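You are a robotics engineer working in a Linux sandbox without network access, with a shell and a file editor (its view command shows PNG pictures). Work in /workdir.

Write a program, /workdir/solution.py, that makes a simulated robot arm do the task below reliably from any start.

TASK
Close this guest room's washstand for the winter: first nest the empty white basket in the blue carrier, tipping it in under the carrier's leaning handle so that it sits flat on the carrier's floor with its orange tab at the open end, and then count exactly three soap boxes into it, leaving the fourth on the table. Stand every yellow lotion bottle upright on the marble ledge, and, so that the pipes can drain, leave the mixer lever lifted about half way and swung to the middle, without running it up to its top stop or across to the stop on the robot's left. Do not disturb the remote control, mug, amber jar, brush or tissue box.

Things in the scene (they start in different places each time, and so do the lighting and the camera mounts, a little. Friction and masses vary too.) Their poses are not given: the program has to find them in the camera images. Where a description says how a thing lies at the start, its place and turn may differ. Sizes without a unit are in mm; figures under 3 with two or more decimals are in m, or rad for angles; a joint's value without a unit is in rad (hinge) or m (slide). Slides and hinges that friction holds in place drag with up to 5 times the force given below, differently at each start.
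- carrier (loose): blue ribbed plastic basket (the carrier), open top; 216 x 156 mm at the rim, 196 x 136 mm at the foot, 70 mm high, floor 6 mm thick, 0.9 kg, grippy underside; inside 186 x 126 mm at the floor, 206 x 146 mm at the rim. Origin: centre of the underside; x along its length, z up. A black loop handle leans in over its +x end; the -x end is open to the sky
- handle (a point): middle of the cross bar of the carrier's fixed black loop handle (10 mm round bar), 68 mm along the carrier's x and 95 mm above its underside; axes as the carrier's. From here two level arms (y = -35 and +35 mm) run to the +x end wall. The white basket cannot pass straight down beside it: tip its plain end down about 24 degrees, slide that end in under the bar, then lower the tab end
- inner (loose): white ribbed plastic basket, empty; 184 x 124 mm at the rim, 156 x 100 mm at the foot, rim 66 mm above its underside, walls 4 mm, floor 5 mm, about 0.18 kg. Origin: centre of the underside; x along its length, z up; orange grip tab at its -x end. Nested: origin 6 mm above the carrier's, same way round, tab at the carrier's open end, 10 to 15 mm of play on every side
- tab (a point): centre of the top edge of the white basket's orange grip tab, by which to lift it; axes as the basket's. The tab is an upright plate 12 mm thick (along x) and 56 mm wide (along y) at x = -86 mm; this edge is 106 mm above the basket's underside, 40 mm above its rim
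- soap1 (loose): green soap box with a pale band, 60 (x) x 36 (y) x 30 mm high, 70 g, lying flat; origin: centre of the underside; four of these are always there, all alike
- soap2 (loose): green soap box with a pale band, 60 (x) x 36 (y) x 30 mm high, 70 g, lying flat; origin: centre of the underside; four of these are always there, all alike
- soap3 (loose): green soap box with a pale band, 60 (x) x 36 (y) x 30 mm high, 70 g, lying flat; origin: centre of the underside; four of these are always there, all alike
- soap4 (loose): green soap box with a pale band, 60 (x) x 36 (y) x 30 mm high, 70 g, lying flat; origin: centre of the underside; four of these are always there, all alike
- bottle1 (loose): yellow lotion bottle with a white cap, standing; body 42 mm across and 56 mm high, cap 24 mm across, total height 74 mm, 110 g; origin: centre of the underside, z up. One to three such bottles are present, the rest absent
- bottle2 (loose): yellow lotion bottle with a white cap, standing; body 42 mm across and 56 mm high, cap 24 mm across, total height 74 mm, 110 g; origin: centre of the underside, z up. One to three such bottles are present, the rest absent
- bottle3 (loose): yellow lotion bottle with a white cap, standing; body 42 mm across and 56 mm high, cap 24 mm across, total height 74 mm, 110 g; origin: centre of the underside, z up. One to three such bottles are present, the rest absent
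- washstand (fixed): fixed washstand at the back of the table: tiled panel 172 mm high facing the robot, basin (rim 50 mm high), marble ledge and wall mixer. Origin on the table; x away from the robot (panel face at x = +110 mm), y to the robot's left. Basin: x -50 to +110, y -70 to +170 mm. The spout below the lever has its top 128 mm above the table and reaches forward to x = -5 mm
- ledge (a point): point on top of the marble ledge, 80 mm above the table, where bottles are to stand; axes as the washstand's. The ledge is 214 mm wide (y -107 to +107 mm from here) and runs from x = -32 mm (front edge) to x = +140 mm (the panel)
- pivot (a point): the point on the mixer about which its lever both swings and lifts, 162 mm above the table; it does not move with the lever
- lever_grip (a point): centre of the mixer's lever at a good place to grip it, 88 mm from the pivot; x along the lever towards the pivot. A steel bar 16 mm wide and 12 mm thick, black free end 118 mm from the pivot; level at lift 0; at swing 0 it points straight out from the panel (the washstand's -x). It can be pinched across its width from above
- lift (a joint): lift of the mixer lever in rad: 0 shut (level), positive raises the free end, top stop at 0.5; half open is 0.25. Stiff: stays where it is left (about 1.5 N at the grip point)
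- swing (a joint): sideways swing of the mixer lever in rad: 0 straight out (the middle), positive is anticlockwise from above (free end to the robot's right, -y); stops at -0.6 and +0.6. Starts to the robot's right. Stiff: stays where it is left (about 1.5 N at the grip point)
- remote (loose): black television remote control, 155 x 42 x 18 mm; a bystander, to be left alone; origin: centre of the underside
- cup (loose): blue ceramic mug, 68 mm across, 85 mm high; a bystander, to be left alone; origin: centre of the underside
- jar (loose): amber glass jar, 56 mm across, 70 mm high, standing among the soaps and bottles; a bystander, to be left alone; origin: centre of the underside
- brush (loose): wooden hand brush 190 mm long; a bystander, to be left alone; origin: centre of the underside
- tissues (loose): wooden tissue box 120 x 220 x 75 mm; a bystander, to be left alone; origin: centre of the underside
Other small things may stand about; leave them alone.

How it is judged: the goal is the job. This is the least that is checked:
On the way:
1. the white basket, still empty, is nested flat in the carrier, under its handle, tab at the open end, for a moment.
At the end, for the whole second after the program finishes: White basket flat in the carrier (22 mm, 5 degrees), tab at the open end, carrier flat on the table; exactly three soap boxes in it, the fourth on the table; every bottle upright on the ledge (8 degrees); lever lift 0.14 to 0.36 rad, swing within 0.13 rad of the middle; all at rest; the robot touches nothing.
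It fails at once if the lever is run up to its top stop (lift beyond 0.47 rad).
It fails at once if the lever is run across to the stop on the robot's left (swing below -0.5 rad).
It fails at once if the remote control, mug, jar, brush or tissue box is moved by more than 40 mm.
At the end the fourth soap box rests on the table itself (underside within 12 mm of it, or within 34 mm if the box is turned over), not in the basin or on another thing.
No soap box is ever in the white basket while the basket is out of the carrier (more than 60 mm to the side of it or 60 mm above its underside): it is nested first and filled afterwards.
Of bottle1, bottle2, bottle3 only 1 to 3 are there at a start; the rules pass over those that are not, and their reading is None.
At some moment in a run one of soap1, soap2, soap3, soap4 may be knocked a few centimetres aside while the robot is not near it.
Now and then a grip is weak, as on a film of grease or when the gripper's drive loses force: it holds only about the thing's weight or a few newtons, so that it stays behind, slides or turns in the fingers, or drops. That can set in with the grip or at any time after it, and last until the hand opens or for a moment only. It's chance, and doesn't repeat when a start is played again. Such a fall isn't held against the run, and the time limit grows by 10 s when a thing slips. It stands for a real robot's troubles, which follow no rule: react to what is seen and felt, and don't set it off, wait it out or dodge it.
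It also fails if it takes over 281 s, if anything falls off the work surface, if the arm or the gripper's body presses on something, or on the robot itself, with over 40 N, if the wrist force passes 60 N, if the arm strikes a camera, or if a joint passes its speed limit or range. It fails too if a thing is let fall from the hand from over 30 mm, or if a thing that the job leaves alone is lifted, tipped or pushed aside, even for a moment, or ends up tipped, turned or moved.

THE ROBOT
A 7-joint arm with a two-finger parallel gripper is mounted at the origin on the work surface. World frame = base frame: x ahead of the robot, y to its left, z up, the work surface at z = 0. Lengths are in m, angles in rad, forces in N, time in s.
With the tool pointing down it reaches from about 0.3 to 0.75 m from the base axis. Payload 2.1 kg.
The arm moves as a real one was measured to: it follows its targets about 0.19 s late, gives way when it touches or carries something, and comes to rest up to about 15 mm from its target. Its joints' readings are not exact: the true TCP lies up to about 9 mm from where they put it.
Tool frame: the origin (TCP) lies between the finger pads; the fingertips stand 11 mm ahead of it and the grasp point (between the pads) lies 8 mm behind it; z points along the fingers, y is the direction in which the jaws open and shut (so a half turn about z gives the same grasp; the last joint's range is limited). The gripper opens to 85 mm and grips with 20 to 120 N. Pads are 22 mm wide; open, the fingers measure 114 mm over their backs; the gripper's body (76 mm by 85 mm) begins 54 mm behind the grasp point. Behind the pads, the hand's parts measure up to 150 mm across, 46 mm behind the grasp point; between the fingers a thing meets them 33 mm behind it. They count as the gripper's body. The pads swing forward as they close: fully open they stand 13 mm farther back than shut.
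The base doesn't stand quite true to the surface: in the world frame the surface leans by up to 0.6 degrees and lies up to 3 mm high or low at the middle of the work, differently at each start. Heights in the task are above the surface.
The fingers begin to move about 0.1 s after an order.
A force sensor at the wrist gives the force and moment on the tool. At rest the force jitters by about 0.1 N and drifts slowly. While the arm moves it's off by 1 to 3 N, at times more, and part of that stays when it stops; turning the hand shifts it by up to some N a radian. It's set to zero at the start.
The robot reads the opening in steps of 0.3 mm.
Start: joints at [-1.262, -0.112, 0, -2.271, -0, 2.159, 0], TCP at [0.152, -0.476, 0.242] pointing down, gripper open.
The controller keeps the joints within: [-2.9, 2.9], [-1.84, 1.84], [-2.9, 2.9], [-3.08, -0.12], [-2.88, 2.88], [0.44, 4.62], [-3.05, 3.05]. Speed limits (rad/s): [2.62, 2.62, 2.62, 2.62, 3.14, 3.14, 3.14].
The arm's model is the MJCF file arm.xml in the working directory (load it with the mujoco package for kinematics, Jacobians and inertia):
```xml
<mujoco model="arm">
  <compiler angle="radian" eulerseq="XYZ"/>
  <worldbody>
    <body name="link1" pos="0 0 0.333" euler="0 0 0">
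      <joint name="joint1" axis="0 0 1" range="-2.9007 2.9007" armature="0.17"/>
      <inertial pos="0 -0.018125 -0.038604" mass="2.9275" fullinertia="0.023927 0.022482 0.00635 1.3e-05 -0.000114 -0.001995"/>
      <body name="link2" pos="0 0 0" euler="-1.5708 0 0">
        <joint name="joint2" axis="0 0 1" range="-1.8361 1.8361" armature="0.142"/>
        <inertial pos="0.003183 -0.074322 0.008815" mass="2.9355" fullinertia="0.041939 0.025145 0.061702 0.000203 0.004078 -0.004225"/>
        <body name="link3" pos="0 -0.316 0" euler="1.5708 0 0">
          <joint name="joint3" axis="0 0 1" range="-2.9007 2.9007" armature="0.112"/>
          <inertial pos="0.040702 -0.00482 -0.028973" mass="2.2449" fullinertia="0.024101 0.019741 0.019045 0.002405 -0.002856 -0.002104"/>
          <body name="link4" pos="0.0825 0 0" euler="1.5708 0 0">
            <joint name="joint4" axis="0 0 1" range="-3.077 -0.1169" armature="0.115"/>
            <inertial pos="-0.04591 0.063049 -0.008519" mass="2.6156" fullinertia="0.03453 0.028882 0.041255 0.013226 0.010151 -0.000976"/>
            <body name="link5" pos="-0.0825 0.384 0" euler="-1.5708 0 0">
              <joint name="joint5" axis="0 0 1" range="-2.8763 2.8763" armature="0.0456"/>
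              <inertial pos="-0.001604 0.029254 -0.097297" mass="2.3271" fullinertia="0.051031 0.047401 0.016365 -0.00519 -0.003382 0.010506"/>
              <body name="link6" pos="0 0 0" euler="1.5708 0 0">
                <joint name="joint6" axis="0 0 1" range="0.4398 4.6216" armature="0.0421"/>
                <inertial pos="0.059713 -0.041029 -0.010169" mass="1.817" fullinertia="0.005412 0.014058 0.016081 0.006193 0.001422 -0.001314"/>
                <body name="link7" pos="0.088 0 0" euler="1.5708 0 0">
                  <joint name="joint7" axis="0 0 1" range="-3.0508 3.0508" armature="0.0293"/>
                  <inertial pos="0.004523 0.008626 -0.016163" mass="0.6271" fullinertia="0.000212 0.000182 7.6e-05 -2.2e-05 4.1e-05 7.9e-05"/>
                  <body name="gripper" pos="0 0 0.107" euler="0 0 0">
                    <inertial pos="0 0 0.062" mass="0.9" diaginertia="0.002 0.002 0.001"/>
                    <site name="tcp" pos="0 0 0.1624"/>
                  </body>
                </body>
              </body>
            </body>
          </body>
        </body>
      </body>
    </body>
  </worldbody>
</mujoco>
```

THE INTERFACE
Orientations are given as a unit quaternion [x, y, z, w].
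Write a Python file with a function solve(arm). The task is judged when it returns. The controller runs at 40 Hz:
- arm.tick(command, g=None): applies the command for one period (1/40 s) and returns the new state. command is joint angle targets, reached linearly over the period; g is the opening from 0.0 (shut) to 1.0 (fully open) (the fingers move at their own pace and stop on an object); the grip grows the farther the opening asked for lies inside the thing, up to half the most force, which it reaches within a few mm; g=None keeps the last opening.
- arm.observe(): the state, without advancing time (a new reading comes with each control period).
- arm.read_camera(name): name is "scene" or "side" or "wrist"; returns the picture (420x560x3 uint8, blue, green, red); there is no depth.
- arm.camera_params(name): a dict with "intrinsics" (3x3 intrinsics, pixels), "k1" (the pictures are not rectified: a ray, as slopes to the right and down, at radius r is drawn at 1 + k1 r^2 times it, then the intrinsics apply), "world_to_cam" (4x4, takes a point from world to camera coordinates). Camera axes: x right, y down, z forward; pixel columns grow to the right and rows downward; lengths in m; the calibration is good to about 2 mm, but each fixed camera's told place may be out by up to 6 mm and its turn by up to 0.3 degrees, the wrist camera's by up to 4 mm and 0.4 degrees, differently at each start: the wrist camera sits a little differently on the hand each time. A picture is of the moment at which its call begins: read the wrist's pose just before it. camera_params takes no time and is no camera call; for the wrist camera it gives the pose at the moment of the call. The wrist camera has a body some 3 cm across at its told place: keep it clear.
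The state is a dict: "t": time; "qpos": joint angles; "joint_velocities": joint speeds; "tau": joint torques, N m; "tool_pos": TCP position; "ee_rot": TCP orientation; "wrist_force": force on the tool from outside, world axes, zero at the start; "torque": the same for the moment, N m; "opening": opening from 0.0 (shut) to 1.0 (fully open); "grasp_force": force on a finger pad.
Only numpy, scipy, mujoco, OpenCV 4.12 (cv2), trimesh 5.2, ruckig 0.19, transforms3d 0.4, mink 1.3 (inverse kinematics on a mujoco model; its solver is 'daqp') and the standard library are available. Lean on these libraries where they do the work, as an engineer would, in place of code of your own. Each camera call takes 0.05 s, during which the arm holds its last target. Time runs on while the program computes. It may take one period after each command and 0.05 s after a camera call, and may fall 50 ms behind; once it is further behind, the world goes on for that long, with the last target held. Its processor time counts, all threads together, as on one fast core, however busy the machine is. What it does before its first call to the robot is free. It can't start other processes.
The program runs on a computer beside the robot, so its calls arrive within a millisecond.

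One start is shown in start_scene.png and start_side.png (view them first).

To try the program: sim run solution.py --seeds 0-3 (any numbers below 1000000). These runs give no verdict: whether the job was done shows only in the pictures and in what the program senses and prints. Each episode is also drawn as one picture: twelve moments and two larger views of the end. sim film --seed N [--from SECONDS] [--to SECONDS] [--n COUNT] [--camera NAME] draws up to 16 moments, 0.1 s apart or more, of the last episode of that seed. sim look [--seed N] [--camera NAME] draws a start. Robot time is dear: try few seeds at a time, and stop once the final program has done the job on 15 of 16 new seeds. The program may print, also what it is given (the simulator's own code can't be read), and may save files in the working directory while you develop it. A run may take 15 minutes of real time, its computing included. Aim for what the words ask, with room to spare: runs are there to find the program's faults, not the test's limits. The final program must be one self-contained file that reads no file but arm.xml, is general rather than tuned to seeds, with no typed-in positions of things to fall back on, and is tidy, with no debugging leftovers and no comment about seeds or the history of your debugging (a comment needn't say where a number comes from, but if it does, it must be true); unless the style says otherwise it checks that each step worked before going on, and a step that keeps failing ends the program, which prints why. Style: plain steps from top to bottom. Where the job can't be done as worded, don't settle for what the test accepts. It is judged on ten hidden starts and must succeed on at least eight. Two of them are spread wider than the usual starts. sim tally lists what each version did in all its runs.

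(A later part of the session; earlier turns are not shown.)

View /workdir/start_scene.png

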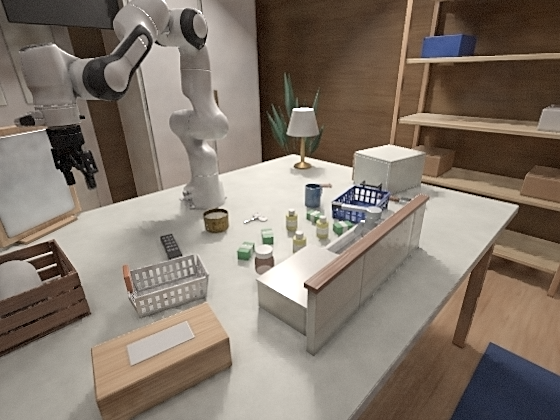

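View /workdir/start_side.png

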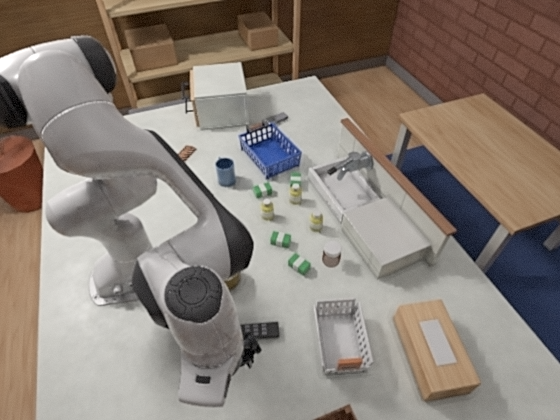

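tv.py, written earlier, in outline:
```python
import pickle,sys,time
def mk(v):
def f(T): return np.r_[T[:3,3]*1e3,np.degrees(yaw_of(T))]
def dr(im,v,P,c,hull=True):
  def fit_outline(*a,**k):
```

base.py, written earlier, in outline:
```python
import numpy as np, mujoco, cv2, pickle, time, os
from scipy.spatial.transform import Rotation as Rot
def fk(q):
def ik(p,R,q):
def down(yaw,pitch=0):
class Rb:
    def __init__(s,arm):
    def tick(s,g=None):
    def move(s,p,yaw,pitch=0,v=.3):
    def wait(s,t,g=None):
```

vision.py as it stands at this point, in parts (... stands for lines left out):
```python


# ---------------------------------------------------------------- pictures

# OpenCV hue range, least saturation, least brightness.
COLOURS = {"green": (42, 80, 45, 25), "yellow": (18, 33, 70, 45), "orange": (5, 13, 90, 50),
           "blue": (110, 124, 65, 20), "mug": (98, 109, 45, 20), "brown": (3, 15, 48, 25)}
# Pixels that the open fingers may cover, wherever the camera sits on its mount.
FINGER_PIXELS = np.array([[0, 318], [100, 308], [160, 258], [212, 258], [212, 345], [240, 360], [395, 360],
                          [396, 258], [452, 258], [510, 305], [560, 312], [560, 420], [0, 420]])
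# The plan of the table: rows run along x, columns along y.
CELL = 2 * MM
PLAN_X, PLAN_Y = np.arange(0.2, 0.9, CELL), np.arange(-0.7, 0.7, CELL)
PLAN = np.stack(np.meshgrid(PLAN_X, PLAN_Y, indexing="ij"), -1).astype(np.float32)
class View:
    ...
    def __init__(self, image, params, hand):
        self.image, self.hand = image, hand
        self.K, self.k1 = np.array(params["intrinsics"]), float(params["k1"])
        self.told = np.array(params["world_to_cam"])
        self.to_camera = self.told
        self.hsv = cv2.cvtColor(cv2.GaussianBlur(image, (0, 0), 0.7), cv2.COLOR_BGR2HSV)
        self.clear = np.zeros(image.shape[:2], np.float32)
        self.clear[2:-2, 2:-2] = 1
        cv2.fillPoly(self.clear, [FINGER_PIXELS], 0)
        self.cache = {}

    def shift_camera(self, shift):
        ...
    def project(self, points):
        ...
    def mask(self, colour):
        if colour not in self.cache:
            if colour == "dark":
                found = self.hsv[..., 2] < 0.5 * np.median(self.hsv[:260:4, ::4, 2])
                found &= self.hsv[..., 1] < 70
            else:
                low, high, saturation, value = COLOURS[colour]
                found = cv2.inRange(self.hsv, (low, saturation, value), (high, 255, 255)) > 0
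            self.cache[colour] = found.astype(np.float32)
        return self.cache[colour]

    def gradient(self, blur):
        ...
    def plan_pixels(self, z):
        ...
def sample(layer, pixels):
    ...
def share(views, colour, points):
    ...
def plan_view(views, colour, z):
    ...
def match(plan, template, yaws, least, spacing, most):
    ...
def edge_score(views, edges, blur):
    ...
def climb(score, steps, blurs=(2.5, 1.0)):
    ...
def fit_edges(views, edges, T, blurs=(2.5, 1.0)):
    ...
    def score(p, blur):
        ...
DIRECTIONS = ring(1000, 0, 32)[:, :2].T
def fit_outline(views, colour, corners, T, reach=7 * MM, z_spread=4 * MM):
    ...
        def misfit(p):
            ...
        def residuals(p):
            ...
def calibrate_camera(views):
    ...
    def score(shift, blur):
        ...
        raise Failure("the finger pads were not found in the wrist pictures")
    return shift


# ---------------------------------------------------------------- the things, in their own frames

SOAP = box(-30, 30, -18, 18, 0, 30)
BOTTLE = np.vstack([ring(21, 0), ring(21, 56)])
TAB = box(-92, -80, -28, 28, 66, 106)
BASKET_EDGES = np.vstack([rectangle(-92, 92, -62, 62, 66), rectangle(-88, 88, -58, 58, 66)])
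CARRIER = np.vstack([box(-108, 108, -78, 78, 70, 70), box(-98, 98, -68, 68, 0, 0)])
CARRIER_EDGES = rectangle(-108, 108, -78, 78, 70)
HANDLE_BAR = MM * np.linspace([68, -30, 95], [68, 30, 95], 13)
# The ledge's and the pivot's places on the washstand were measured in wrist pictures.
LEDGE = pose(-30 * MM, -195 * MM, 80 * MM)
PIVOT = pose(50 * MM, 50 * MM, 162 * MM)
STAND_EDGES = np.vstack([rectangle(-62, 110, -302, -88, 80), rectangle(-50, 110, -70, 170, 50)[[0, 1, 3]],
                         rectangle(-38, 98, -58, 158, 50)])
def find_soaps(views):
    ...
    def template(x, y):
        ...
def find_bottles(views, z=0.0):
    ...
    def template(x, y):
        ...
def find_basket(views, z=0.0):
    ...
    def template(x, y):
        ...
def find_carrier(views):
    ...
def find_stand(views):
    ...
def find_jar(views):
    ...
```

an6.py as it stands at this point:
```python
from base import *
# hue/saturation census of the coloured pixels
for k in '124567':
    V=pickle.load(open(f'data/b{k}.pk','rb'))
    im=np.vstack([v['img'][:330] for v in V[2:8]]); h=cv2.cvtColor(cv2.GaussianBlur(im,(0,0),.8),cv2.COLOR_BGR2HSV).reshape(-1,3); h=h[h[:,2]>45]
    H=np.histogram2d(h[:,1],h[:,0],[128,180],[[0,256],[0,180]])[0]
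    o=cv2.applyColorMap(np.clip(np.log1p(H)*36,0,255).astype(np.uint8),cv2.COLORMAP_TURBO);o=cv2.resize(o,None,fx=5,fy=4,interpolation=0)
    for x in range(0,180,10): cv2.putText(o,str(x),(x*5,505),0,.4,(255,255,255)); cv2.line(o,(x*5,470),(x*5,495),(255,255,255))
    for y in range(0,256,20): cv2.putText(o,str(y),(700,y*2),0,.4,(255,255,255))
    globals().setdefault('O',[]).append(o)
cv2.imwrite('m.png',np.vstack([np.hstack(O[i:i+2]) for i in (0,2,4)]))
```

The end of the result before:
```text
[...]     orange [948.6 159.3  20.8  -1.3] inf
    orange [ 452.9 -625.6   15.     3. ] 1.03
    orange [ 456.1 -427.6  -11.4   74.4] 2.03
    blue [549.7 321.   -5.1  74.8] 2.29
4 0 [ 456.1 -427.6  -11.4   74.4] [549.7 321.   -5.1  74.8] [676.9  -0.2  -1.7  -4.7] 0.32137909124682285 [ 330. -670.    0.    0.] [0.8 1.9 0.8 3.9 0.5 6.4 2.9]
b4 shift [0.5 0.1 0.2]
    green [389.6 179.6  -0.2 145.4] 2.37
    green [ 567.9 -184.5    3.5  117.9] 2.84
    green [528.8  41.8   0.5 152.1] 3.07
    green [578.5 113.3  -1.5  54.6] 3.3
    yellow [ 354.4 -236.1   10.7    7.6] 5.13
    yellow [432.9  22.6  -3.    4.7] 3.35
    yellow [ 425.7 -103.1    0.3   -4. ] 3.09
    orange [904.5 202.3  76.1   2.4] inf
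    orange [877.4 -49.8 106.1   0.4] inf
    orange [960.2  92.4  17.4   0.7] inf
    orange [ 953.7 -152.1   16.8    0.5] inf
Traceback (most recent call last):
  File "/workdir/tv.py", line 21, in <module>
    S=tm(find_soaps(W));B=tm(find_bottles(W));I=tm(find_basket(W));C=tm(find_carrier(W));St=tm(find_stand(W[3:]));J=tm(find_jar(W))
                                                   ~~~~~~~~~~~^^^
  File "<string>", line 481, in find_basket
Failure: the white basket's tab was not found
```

```bash
cd /workdir; cat > tv2.py <<'E'
from tv import *
ims=[]
for k in ['b1','b4','a0']:
    V=pickle.load(open(f'data/{k}.pk','rb')); V=V[0] if k[0]=='a' else V
    W=[mk(v) for v in V[2:11] if v['name']=='wrist'];sh=calibrate_camera(W[:6]);print(k,sh*1e3);[w.shift_camera(sh) for w in W]
    def template(x, y):
        ends = (np.abs(x) > 11) & (np.abs(x) < 29) & (np.abs(y) < 17)
        return ends, (np.abs(x) < 7) & (np.abs(y) < 17)
    for x,y,a in match(plan_view(W, "green", 0.03), template, np.arange(18) * np.pi / 18, 0.5, 40 * MM, 6):
        print()
        for i,w in enumerate(W):
            T,e=fit_outline([w],'green',SOAP,pose(x,y,0,a),reach=.012,z_spread=1e-4)
            if e<99:
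                print(i,f(T),round(e,2)); im=w.image.copy(); u=w.project(T[:3,3]+[0,0,.015]).astype(int)
                big=cv2.resize(cv2.getRectSubPix(im,(80,80),tuple(u.astype(float))),None,fx=3,fy=3)
                cv2.polylines(big,[cv2.convexHull(((w.project(apply(T,SOAP))-u+40)*3-.5).round().astype(np.int32))],True,(0,0,255)); ims.append(big)
cv2.imwrite('m.png',np.vstack([np.hstack(ims[i:i+7]) for i in range(0,len(ims)-7,7)]))
E
python tv2.py
```

View /workdir/m.png

```text
b1 [-1.8  2.8 -3.4]

2 [552.1 210.3  -0.   76.4] 3.94
3 [554.1 209.8  -0.   74.5] 2.07
4 [550.3 207.2  -0.   72.7] 3.27

1 [488.6  34.5  -0.  170.2] 4.04
2 [494.   35.4  -0.  173.6] 2.53
3 [497.2  35.8  -0.  171.5] 1.57
4 [490.8  33.2  -0.  173.5] 2.52
5 [488.8  34.7  -0.  173.2] 3.52

0 [ 408.1 -118.9   -0.   173.5] 4.24
1 [ 412.8 -116.6   -0.   173.2] 2.18
2 [ 417.9 -116.6   -0.   171.9] 1.7

1 [490.6 138.5   0.   21.8] 2.14
2 [489.6 133.   -0.   -3.2] 3.16
3 [492.9 133.6  -0.   -2.6] 1.94
4 [484.2 132.6  -0.   -2.7] 0.41
5 [486.8 126.   -0.   -1. ] 2.84
b4 [0.5 0.1 0.2]

2 [387.5 179.7  -0.  145.7] 2.53
3 [391.6 179.4  -0.  144.9] 1.96

0 [ 559.4 -185.8   -0.   117.9] 2.8
1 [ 567.9 -183.7   -0.   117.4] 2.54
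2 [ 574.7 -186.9   -0.   117.5] 1.42
4 [ 570.  -189.5   -0.   116.9] 1.14
5 [ 566.7 -185.    -0.   117.7] 1.38

1 [524.1  41.2  -0.  152.2] 2.48
2 [531.3  43.3  -0.  150.9] 2.44
3 [535.5  41.   -0.  151.9] 1.37
4 [528.8  41.7  -0.  152.1] 2.19
5 [526.1  40.3  -0.  153. ] 2.41

1 [572.  110.6  -0.   55.3] 2.85
2 [581.3 115.6  -0.   56.4] 3.09
3 [585.5 113.   -0.   55.6] 1.78
4 [578.7 113.2  -0.   55.2] 1.58
5 [575.3 109.6  -0.   54.9] 2.8
a0 [-2.1 -1.2 -4.3]

1 [529.8 165.6  -0.    9.8] 0.65
3 [533.2 171.7  -0.    9.9] 1.18
4 [530.6 163.4  -0.    8.5] 1.48
5 [527.9 160.7  -0.    7.3] 0.72

0 [433.2 -62.6  -0.  177.2] 1.84
1 [440.2 -59.3  -0.  177.5] 1.19
6 [440.5 -55.   -0.  178.3] 1.49
7 [439.8 -53.5  -0.  176.7] 0.84

1 [554.7 -52.2  -0.  153.9] 1.09
4 [554.6 -54.4  -0.  153.6] 0.95
5 [551.8 -54.   -0.  154.6] 1.35
6 [556.7 -46.8  -0.  158.9] 0.35
7 [554.9 -46.   -0.  156. ] 1.41

0 [ 400.3 -144.4   -0.    14.4] 1.95
1 [ 405.8 -144.    -0.    14.6] 1.33
6 [ 406.4 -139.8   -0.    14.9] 0.94
```

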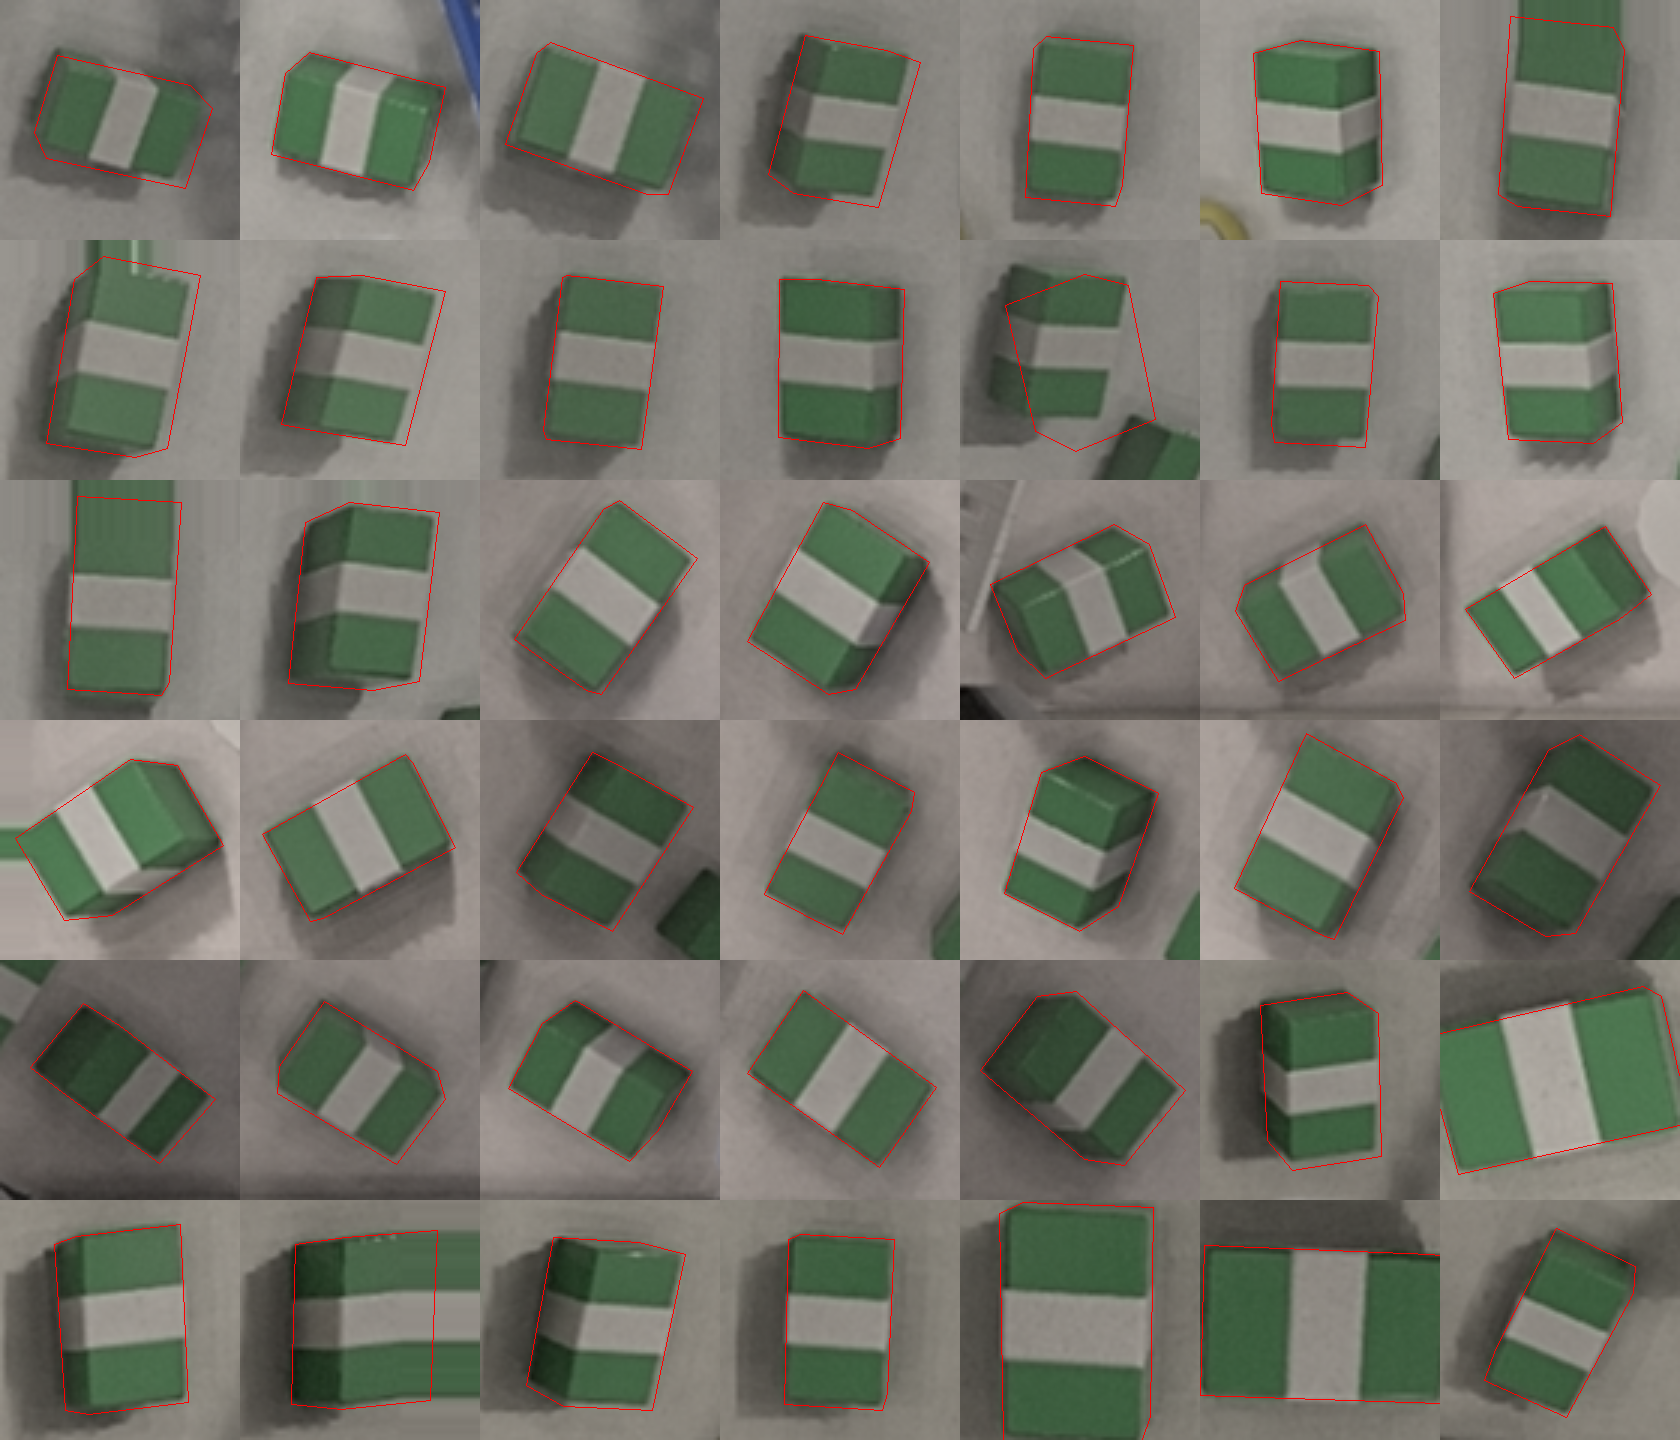

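```bash
cd /workdir; cat > tv3.py <<'E'
from tv import *
rows=[]
def crop(w,T,z,h=45):
    a=np.arange(-h,h,h/150)*MM;g=np.stack([*np.meshgrid(a,a),np.full((300,300),z)],-1);im=sample(w.image,w.project(apply(T,g)));return cv2.convertScaleAbs(im,alpha=1.5)
def rect(im,a,b,h=45): cv2.rectangle(im,(int(150-a*150/h),int(150-b*150/h)),(int(150+a*150/h),int(150+b*150/h)),(0,0,255));return im
for k in ['b1','b4','a0','b2','b6']:
    V=pickle.load(open(f'data/{k}.pk','rb')); V=V[0] if k[0]=='a' else V
    W=[mk(v) for v in V[2:11] if v['name']=='wrist'];sh=calibrate_camera(W[:6]);[w.shift_camera(sh) for w in W]
    def template(x, y):
        ends = (np.abs(x) > 11) & (np.abs(x) < 29) & (np.abs(y) < 17)
        return ends, (np.abs(x) < 7) & (np.abs(y) < 17)
    near=lambda x,y:min(W,key=lambda w:np.hypot(*(np.linalg.inv(w.to_camera)[:2,3]-[x-.03,y])))
    ims=[]
    for x,y,a in match(plan_view(W, "green", 0.03), template, np.arange(18) * np.pi / 18, 0.4, 40 * MM, 4):
        w=near(x,y);T,e=fit_outline([w],'green',SOAP,pose(x,y,0,a),reach=.012,z_spread=1e-4);ims.append(rect(crop(w,T,.03),30,18))
    def template(x, y):
        r = np.hypot(x, y)
        return (r > 13) & (r < 20), (r > 25) & (r < 34)
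    for x,y,a in match(plan_view(W, "yellow", 0.055), template, [0.], 0.3, 40 * MM, 2):
        w=near(x,y);T,e=fit_outline([w],'yellow',BOTTLE,pose(x,y,0,a),reach=.012,z_spread=1e-4);ims.append(cv2.circle(crop(w,T,.056),(150,150),70,(0,0,255)))
    rows.append(np.hstack((ims+[0*ims[0]]*3)[:6]))
cv2.imwrite('m.png',np.vstack(rows))
E
python tv3.py
```

View /workdir/m.png

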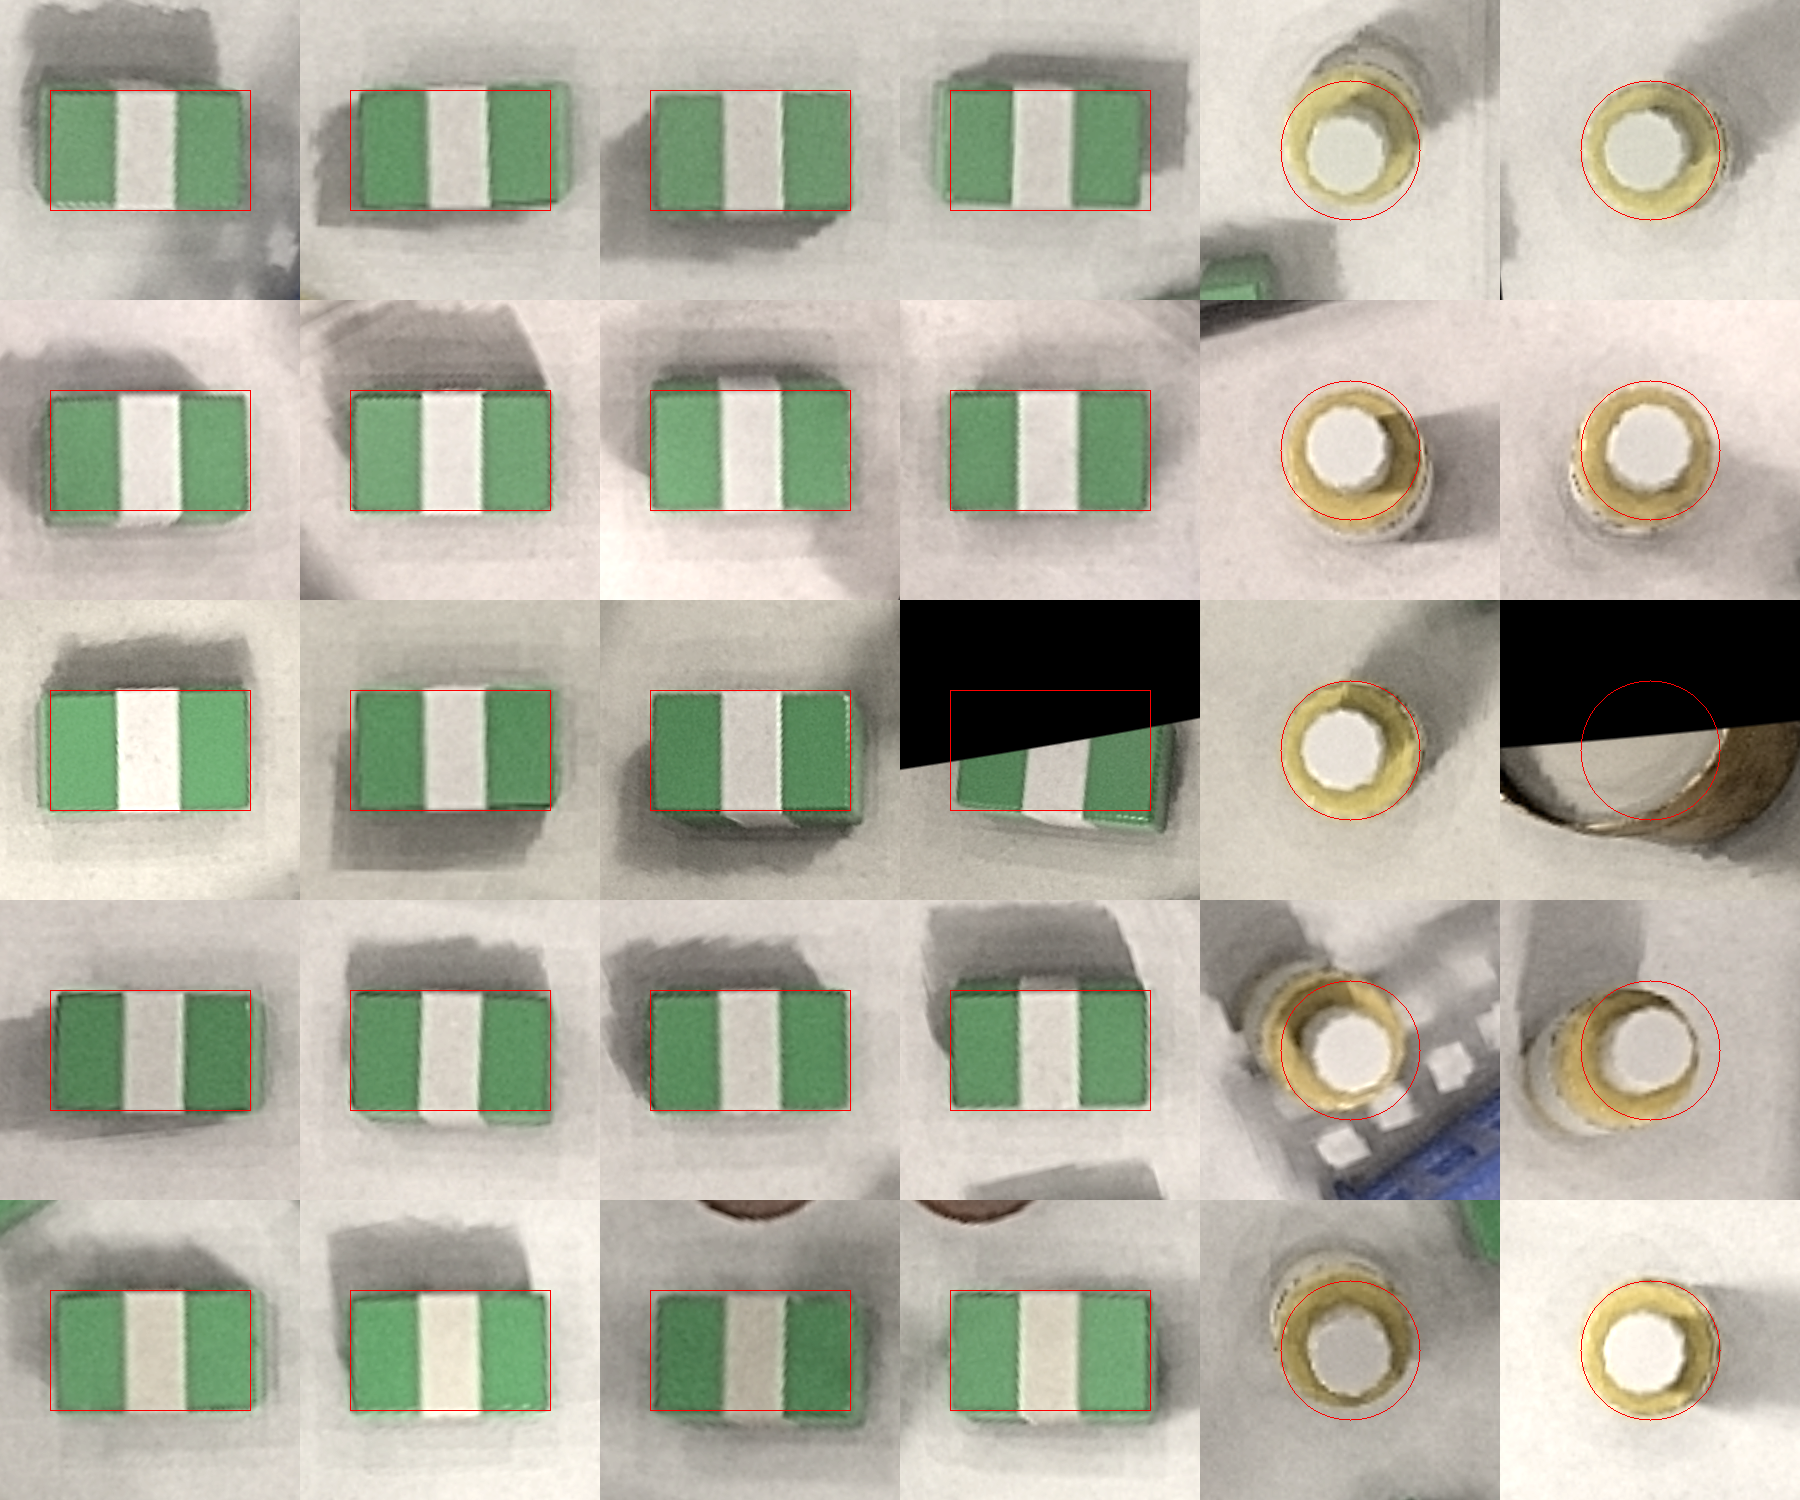

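```bash
cd /workdir; python - <<'E'
s=open('vision.py').read()
s=s.replace('''        self.hsv = cv2.cvtColor(cv2.GaussianBlur(image, (0, 0), 0.7), cv2.COLOR_BGR2HSV)
''','''        pixels = image[:260:4, ::4].reshape(-1, 3).astype(float)
        pale = pixels[np.ptp(pixels, axis=1) < 0.22 * pixels.max(1)]
        balanced = cv2.transform(image, np.diag(140 / np.median(pale, 0)))
        self.hsv = cv2.cvtColor(cv2.GaussianBlur(balanced, (0, 0), 0.7), cv2.COLOR_BGR2HSV)
''')
s=s.replace('''self.hsv[..., 2] < 0.5 * np.median(self.hsv[:260:4, ::4, 2])
                found &= self.hsv[..., 1] < 70''','''(self.hsv[..., 2] < 72) & (self.hsv[..., 1] < 60)''')
open('vision.py','w').write(s)
s=open('an6.py').read().replace('from base','from tv').replace("h=cv2.cvtColor(cv2.GaussianBlur(im,(0,0),.8),cv2.COLOR_BGR2HSV)","h=np.vstack([mk(v).hsv[:330] for v in V[2:8]])")
open('an6.py','w').write(s)
E
python an6.py
```

View /workdir/m.png

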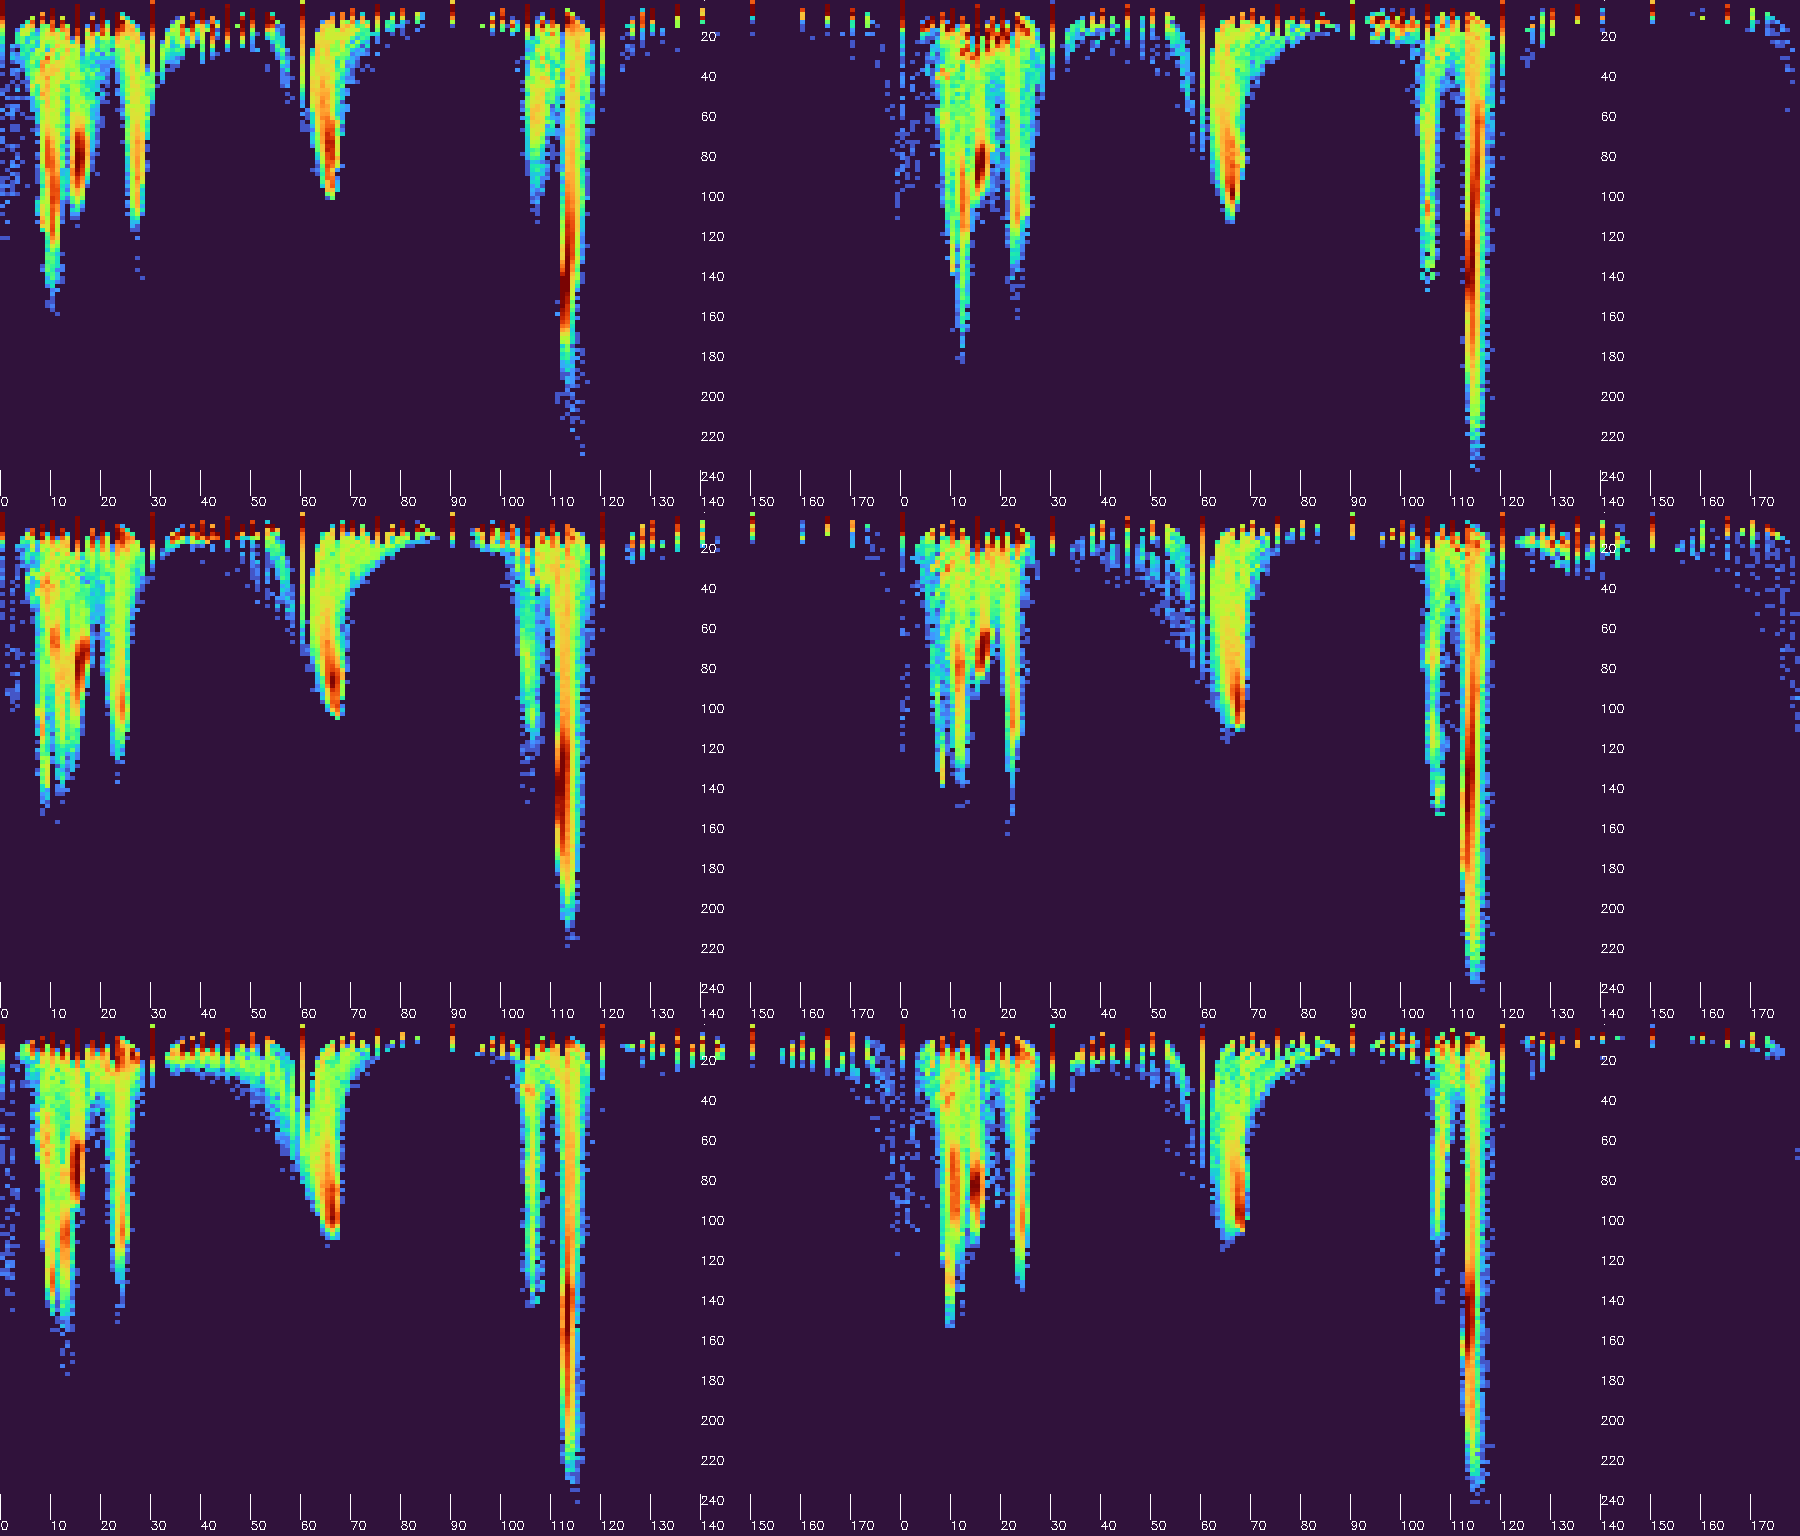

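```bash
cd /workdir; python - <<'E'
s=open('vision.py').read()
a=s.index('COLOURS = ');b=s.index('# Pixels that')
s=s[:a]+'''COLOURS = {"green": (48, 85, 32, 25), "yellow": (19, 34, 45, 45), "orange": (5, 13, 65, 50),
           "blue": (110, 124, 55, 20), "mug": (100, 109, 40, 20), "brown": (3, 14, 28, 25)}
'''+s[b:]
s=s.replace("BOTTLE = np.vstack([ring(21, 0), ring(21, 56)])","SOAP_EDGES = np.vstack([rectangle(-29.5, 29.5, -17.5, 17.5, 30), rectangle(-9, 9, -17.5, 17.5, 30)[[0, 2, 0, 2]]])\nBOTTLE = np.vstack([ring(20.5, 2), ring(20.5, 46), ring(14, 58)])\nCAP_EDGES = np.stack([ring(12, 74, 12), np.roll(ring(12, 74, 12), 1, 0)], 1)")
open('vision.py','w').write(s)
E
cat > tv4.py <<'E'
from tv import *
ALL={}
for k in ['a0','a3','b1','b2','b4','b5','b6','b7']:
    V=pickle.load(open(f'data/{k}.pk','rb')); V=V[0] if k[0]=='a' else V
    V=[v for v in V[2:11] if v['name']=='wrist'];W=[mk(v) for v in V];sh=calibrate_camera(W[:6]);[w.shift_camera(sh) for w in W]
    def template(x, y):
        ends = (np.abs(x) > 11) & (np.abs(x) < 29) & (np.abs(y) < 17)
        return ends, (np.abs(x) < 7) & (np.abs(y) < 17)
    obs=[];P=[];er=[];zs=[]
    for j,(x,y,a) in enumerate(match(plan_view(W, "green", 0.03), template, np.arange(18) * np.pi / 18, 0.4, 40 * MM, 4)):
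        P.append([x,y])
        for i,w in enumerate(W):
            T,e=fit_outline([w],'green',SOAP,pose(x,y,0,a),reach=.012,z_spread=1e-4)
            if e<2 and sample(w.clear,w.project(apply(T,SOAP))[None]).min()>0:
                T2=fit_edges([w],SOAP_EDGES,T,(1.3,.8)); er.append([e,np.linalg.norm(w.project(apply(T2,[0,0,.03]))-w.project(apply(T,[0,0,.03])))]); zs.append(T2[2,3]*1e3)
                obs.append((j,i,w.project(apply(T2,[0,0,.03]))))
    print(k,sh*1e3,len(obs),np.mean(er,0),np.max(er,0),'z',np.array(zs))
    ALL[k]=(obs,P,[(v['st']['qpos'],w.to_camera@w.hand) for v,w in zip(V,W)],W[0].K,W[0].k1)
pickle.dump(ALL,open('data/obs.pk','wb'))
E
python tv4.py; cat > tv5.py <<'E'
from tv import *
class A:
    def observe(s): return dict(qpos=np.zeros(7))
R=Robot(A());ALL=pickle.load(open('data/obs.pk','rb'))
def solve(k,sq,sr,sh):
    obs,P,H,K,k1=ALL[k];n=len(P)
    def res(p):
        o=[]
        C=[c@pose(yaw=p[7]*sr[0],pitch=p[8]*sr[1],roll=p[9]*sr[1])@np.linalg.inv(R.forward(q+p[:7]*sq)) for q,c in H]
        for j,i,u in obs:
            xy=P[j]+p[13+2*j:15+2*j]*MM
            c=apply(C[i],[*xy,.03+p[10]*.006+p[11]*.006*(xy[0]-.5)+p[12]*.006*xy[1]]);x=c[:2]/c[2];o+=list((x*(1+k1*x@x)*K[0,0]+K[:2,2]-u)/.5)
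        return np.r_[o,p[:13]]
    r=least_squares(res,np.zeros(13+2*n),loss='soft_l1');p=r.x
    print(k,'rms px %.2f'%(.5*np.std(r.fun[:-13])),'dq mrad',p[:7]*sq*1e3,'rot',p[7:10]*[sr[0],sr[1],sr[1]]*1e3,'z',p[10]*6)
for a in [(0,(0,0)),(0,(.02,0)),(0,(.02,.01)),(.008,(.004,.004))]:
    print(a)
    for k in ALL: solve(k,*a,0)
E
python tv5.py
```

```text
a0 [-2.1 -1.2 -4.3] 13 [1.2 1.2] [1.8 2.1] z [ 6.5  2.6 -0.6  3.9  3.4 -4.3  5.8  2.3 -2.7 -1.5  0.5  9.8  5. ]
a3 [ 0.3 -0.  -5. ] 14 [1.3 0.7] [1.7 1.4] z [-1.3 -1.7 -1.9 -3.2 -2.5 -8.2 -4.   0.  -0.2 -1.7  0.1 -7.  -0.9 -5.4]
b1 [-1.8  2.8 -3.4] 5 [1.5 1.2] [1.8 1.9] z [ 3.4  4.9  4.9  3.9 -0.1]
b2 [-3.  -0.4 -2.9] 12 [1.6 0.7] [2.  1.5] z [-8.9 -0.1 -7.6 -5.6  0.4  1.  -1.2 -5.2  4.2 -8.7  1.3 -1.1]
b4 [0.5 0.1 0.2] 12 [1.3 1.1] [1.9 2. ] z [-5.5  2.7  1.5  2.4  5.5  2.8 -1.1  6.8  5.6  2.2 -0.5  4.3]
b5 [ 2.6 -0.9 -1.5] 12 [1.4 0.9] [1.9 1.6] z [-11.5   1.6  -6.3   0.3  -3.4   0.6   1.    2.   -0.1  -1.1   7.6  -4.8]
b6 [-0.1 -1.2 -6.1] 13 [1.4 1.2] [2.  1.7] z [-8.8  2.7  0.3 -9.5  3.7 -1.1 -1.4  0.8  5.5  5.5  7.  -5.3 -1.7]
b7 [-0.   1.1 -4.4] 9 [1.5 0.6] [1.9 0.9] z [-6.   2.1  0.8 -1.2 -1.4 -5.5 -5.  -4.6  1. ]
(0, (0, 0))
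a0 rms px 3.17 dq mrad [0. 0. 0. 0. 0. 0. 0.] rot [0. 0. 0.] z -4.061167027226822
a3 rms px 2.54 dq mrad [0. 0. 0. 0. 0. 0. 0.] rot [0. 0. 0.] z -4.924122832638394
b1 rms px 1.20 dq mrad [0. 0. 0. 0. 0. 0. 0.] rot [0. 0. 0.] z -0.10740361109908922
b2 rms px 1.24 dq mrad [0. 0. 0. 0. 0. 0. 0.] rot [0. 0. 0.] z -4.37430419333232
b4 rms px 1.89 dq mrad [0. 0. 0. 0. 0. 0. 0.] rot [0. 0. 0.] z 0.1791674817012821
b5 rms px 1.21 dq mrad [0. 0. 0. 0. 0. 0. 0.] rot [0. 0. 0.] z -2.2557981025511906
b6 rms px 2.25 dq mrad [0. 0. 0. 0. 0. 0. 0.] rot [0. 0. 0.] z -2.5812527280141304
b7 rms px 1.76 dq mrad [0. 0. 0. 0. 0. 0. 0.] rot [0. 0. 0.] z -4.348715515516869
(0, (0.02, 0))
a0 rms px 2.22 dq mrad [0. 0. 0. 0. 0. 0. 0.] rot [21.3  0.   0. ] z -4.282881405214327
a3 rms px 1.92 dq mrad [0. 0. 0. 0. 0. 0. 0.] rot [17.6  0.   0. ] z -5.193196449725944
b1 rms px 0.23 dq mrad [0. 0. 0. 0. 0. 0. 0.] rot [16.2  0.  -0. ] z 0.5297456758337726
b2 rms px 0.66 dq mrad [0. 0. 0. 0. 0. 0. 0.] rot [10.1 -0.  -0. ] z -3.5170388348770443
b4 rms px 0.98 dq mrad [0. 0. 0. 0. 0. 0. 0.] rot [16.9  0.  -0. ] z 1.7950503651444767
b5 rms px 1.00 dq mrad [0. 0. 0. 0. 0. 0. 0.] rot [5.7 0.  0. ] z -1.8267299206116747
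b6 rms px 1.16 dq mrad [0. 0. 0. 0. 0. 0. 0.] rot [16.4  0.   0. ] z -1.9201334152324414
b7 rms px 0.77 dq mrad [0. 0. 0. 0. 0. 0. 0.] rot [15.2  0.   0. ] z -4.469788296098038
(0, (0.02, 0.01))
a0 rms px 0.89 dq mrad [0. 0. 0. 0. 0. 0. 0.] rot [ 15.4  -4.3 -18.8] z -2.6033553493787727
a3 rms px 1.03 dq mrad [0. 0. 0. 0. 0. 0. 0.] rot [ 14.1  -7.4 -14.1] z -5.046485141844288
b1 rms px 0.17 dq mrad [0. 0. 0. 0. 0. 0. 0.] rot [15.5 -3.2 -5.4] z -0.8426218018006617
b2 rms px 0.52 dq mrad [0. 0. 0. 0. 0. 0. 0.] rot [ 9.5  2.  -9.2] z -4.527869987325577
b4 rms px 0.50 dq mrad [0. 0. 0. 0. 0. 0. 0.] rot [ 15.1  -7.6 -23.4] z -1.91370338937387
b5 rms px 0.61 dq mrad [0. 0. 0. 0. 0. 0. 0.] rot [  7.1  -2.7 -16.6] z -3.749120061122516
b6 rms px 0.60 dq mrad [0. 0. 0. 0. 0. 0. 0.] rot [ 15.1 -16.1 -18. ] z -2.2569773003292948
b7 rms px 0.59 dq mrad [0. 0. 0. 0. 0. 0. 0.] rot [ 15.4  -3.9 -12.3] z -3.923182994415134
(0.008, (0.004, 0.004))
a0 rms px 0.24 dq mrad [-0.   1.5  8.2 -3.8 20.5 -5.  -8.4] rot [-1.6  0.6 -5.9] z -1.8374514784713658
a3 rms px 0.12 dq mrad [ 0.  -0.4  5.7 -4.3 21.9 -3.3 -9. ] rot [-1.6 -1.5 -2.8] z -6.1592772461157015
b1 rms px 0.11 dq mrad [-0.   1.4  5.2 -1.4  8.  -1.1  4.9] rot [ 1.1 -0.4 -0.9] z -0.947156232903789
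b2 rms px 0.22 dq mrad [-0.   1.6  0.9 -2.5 12.5 -3.  -2.9] rot [-0.7  1.2 -3.8] z -4.297137947755638
b4 rms px 0.26 dq mrad [ 0.   0.2 -0.8 -0.9 15.6 -1.7 -1. ] rot [-0.2 -0.  -3.6] z -0.19854567932797645
b5 rms px 0.31 dq mrad [-0.   1.2  0.3 -3.1 11.8 -3.2 -4.3] rot [-1.   0.5 -6. ] z -3.251321937741704
b6 rms px 0.21 dq mrad [-0.  -5.2  3.6 -4.9 18.6 -3.8 -5.8] rot [-1.2 -0.7 -4.4] z 0.3998681324281098
b7 rms px 0.21 dq mrad [-0.  -1.  -1.  -2.9 13.4 -4.   1.2] rot [ 0.3 -0.2 -2.1] z -1.7662117307301546
```

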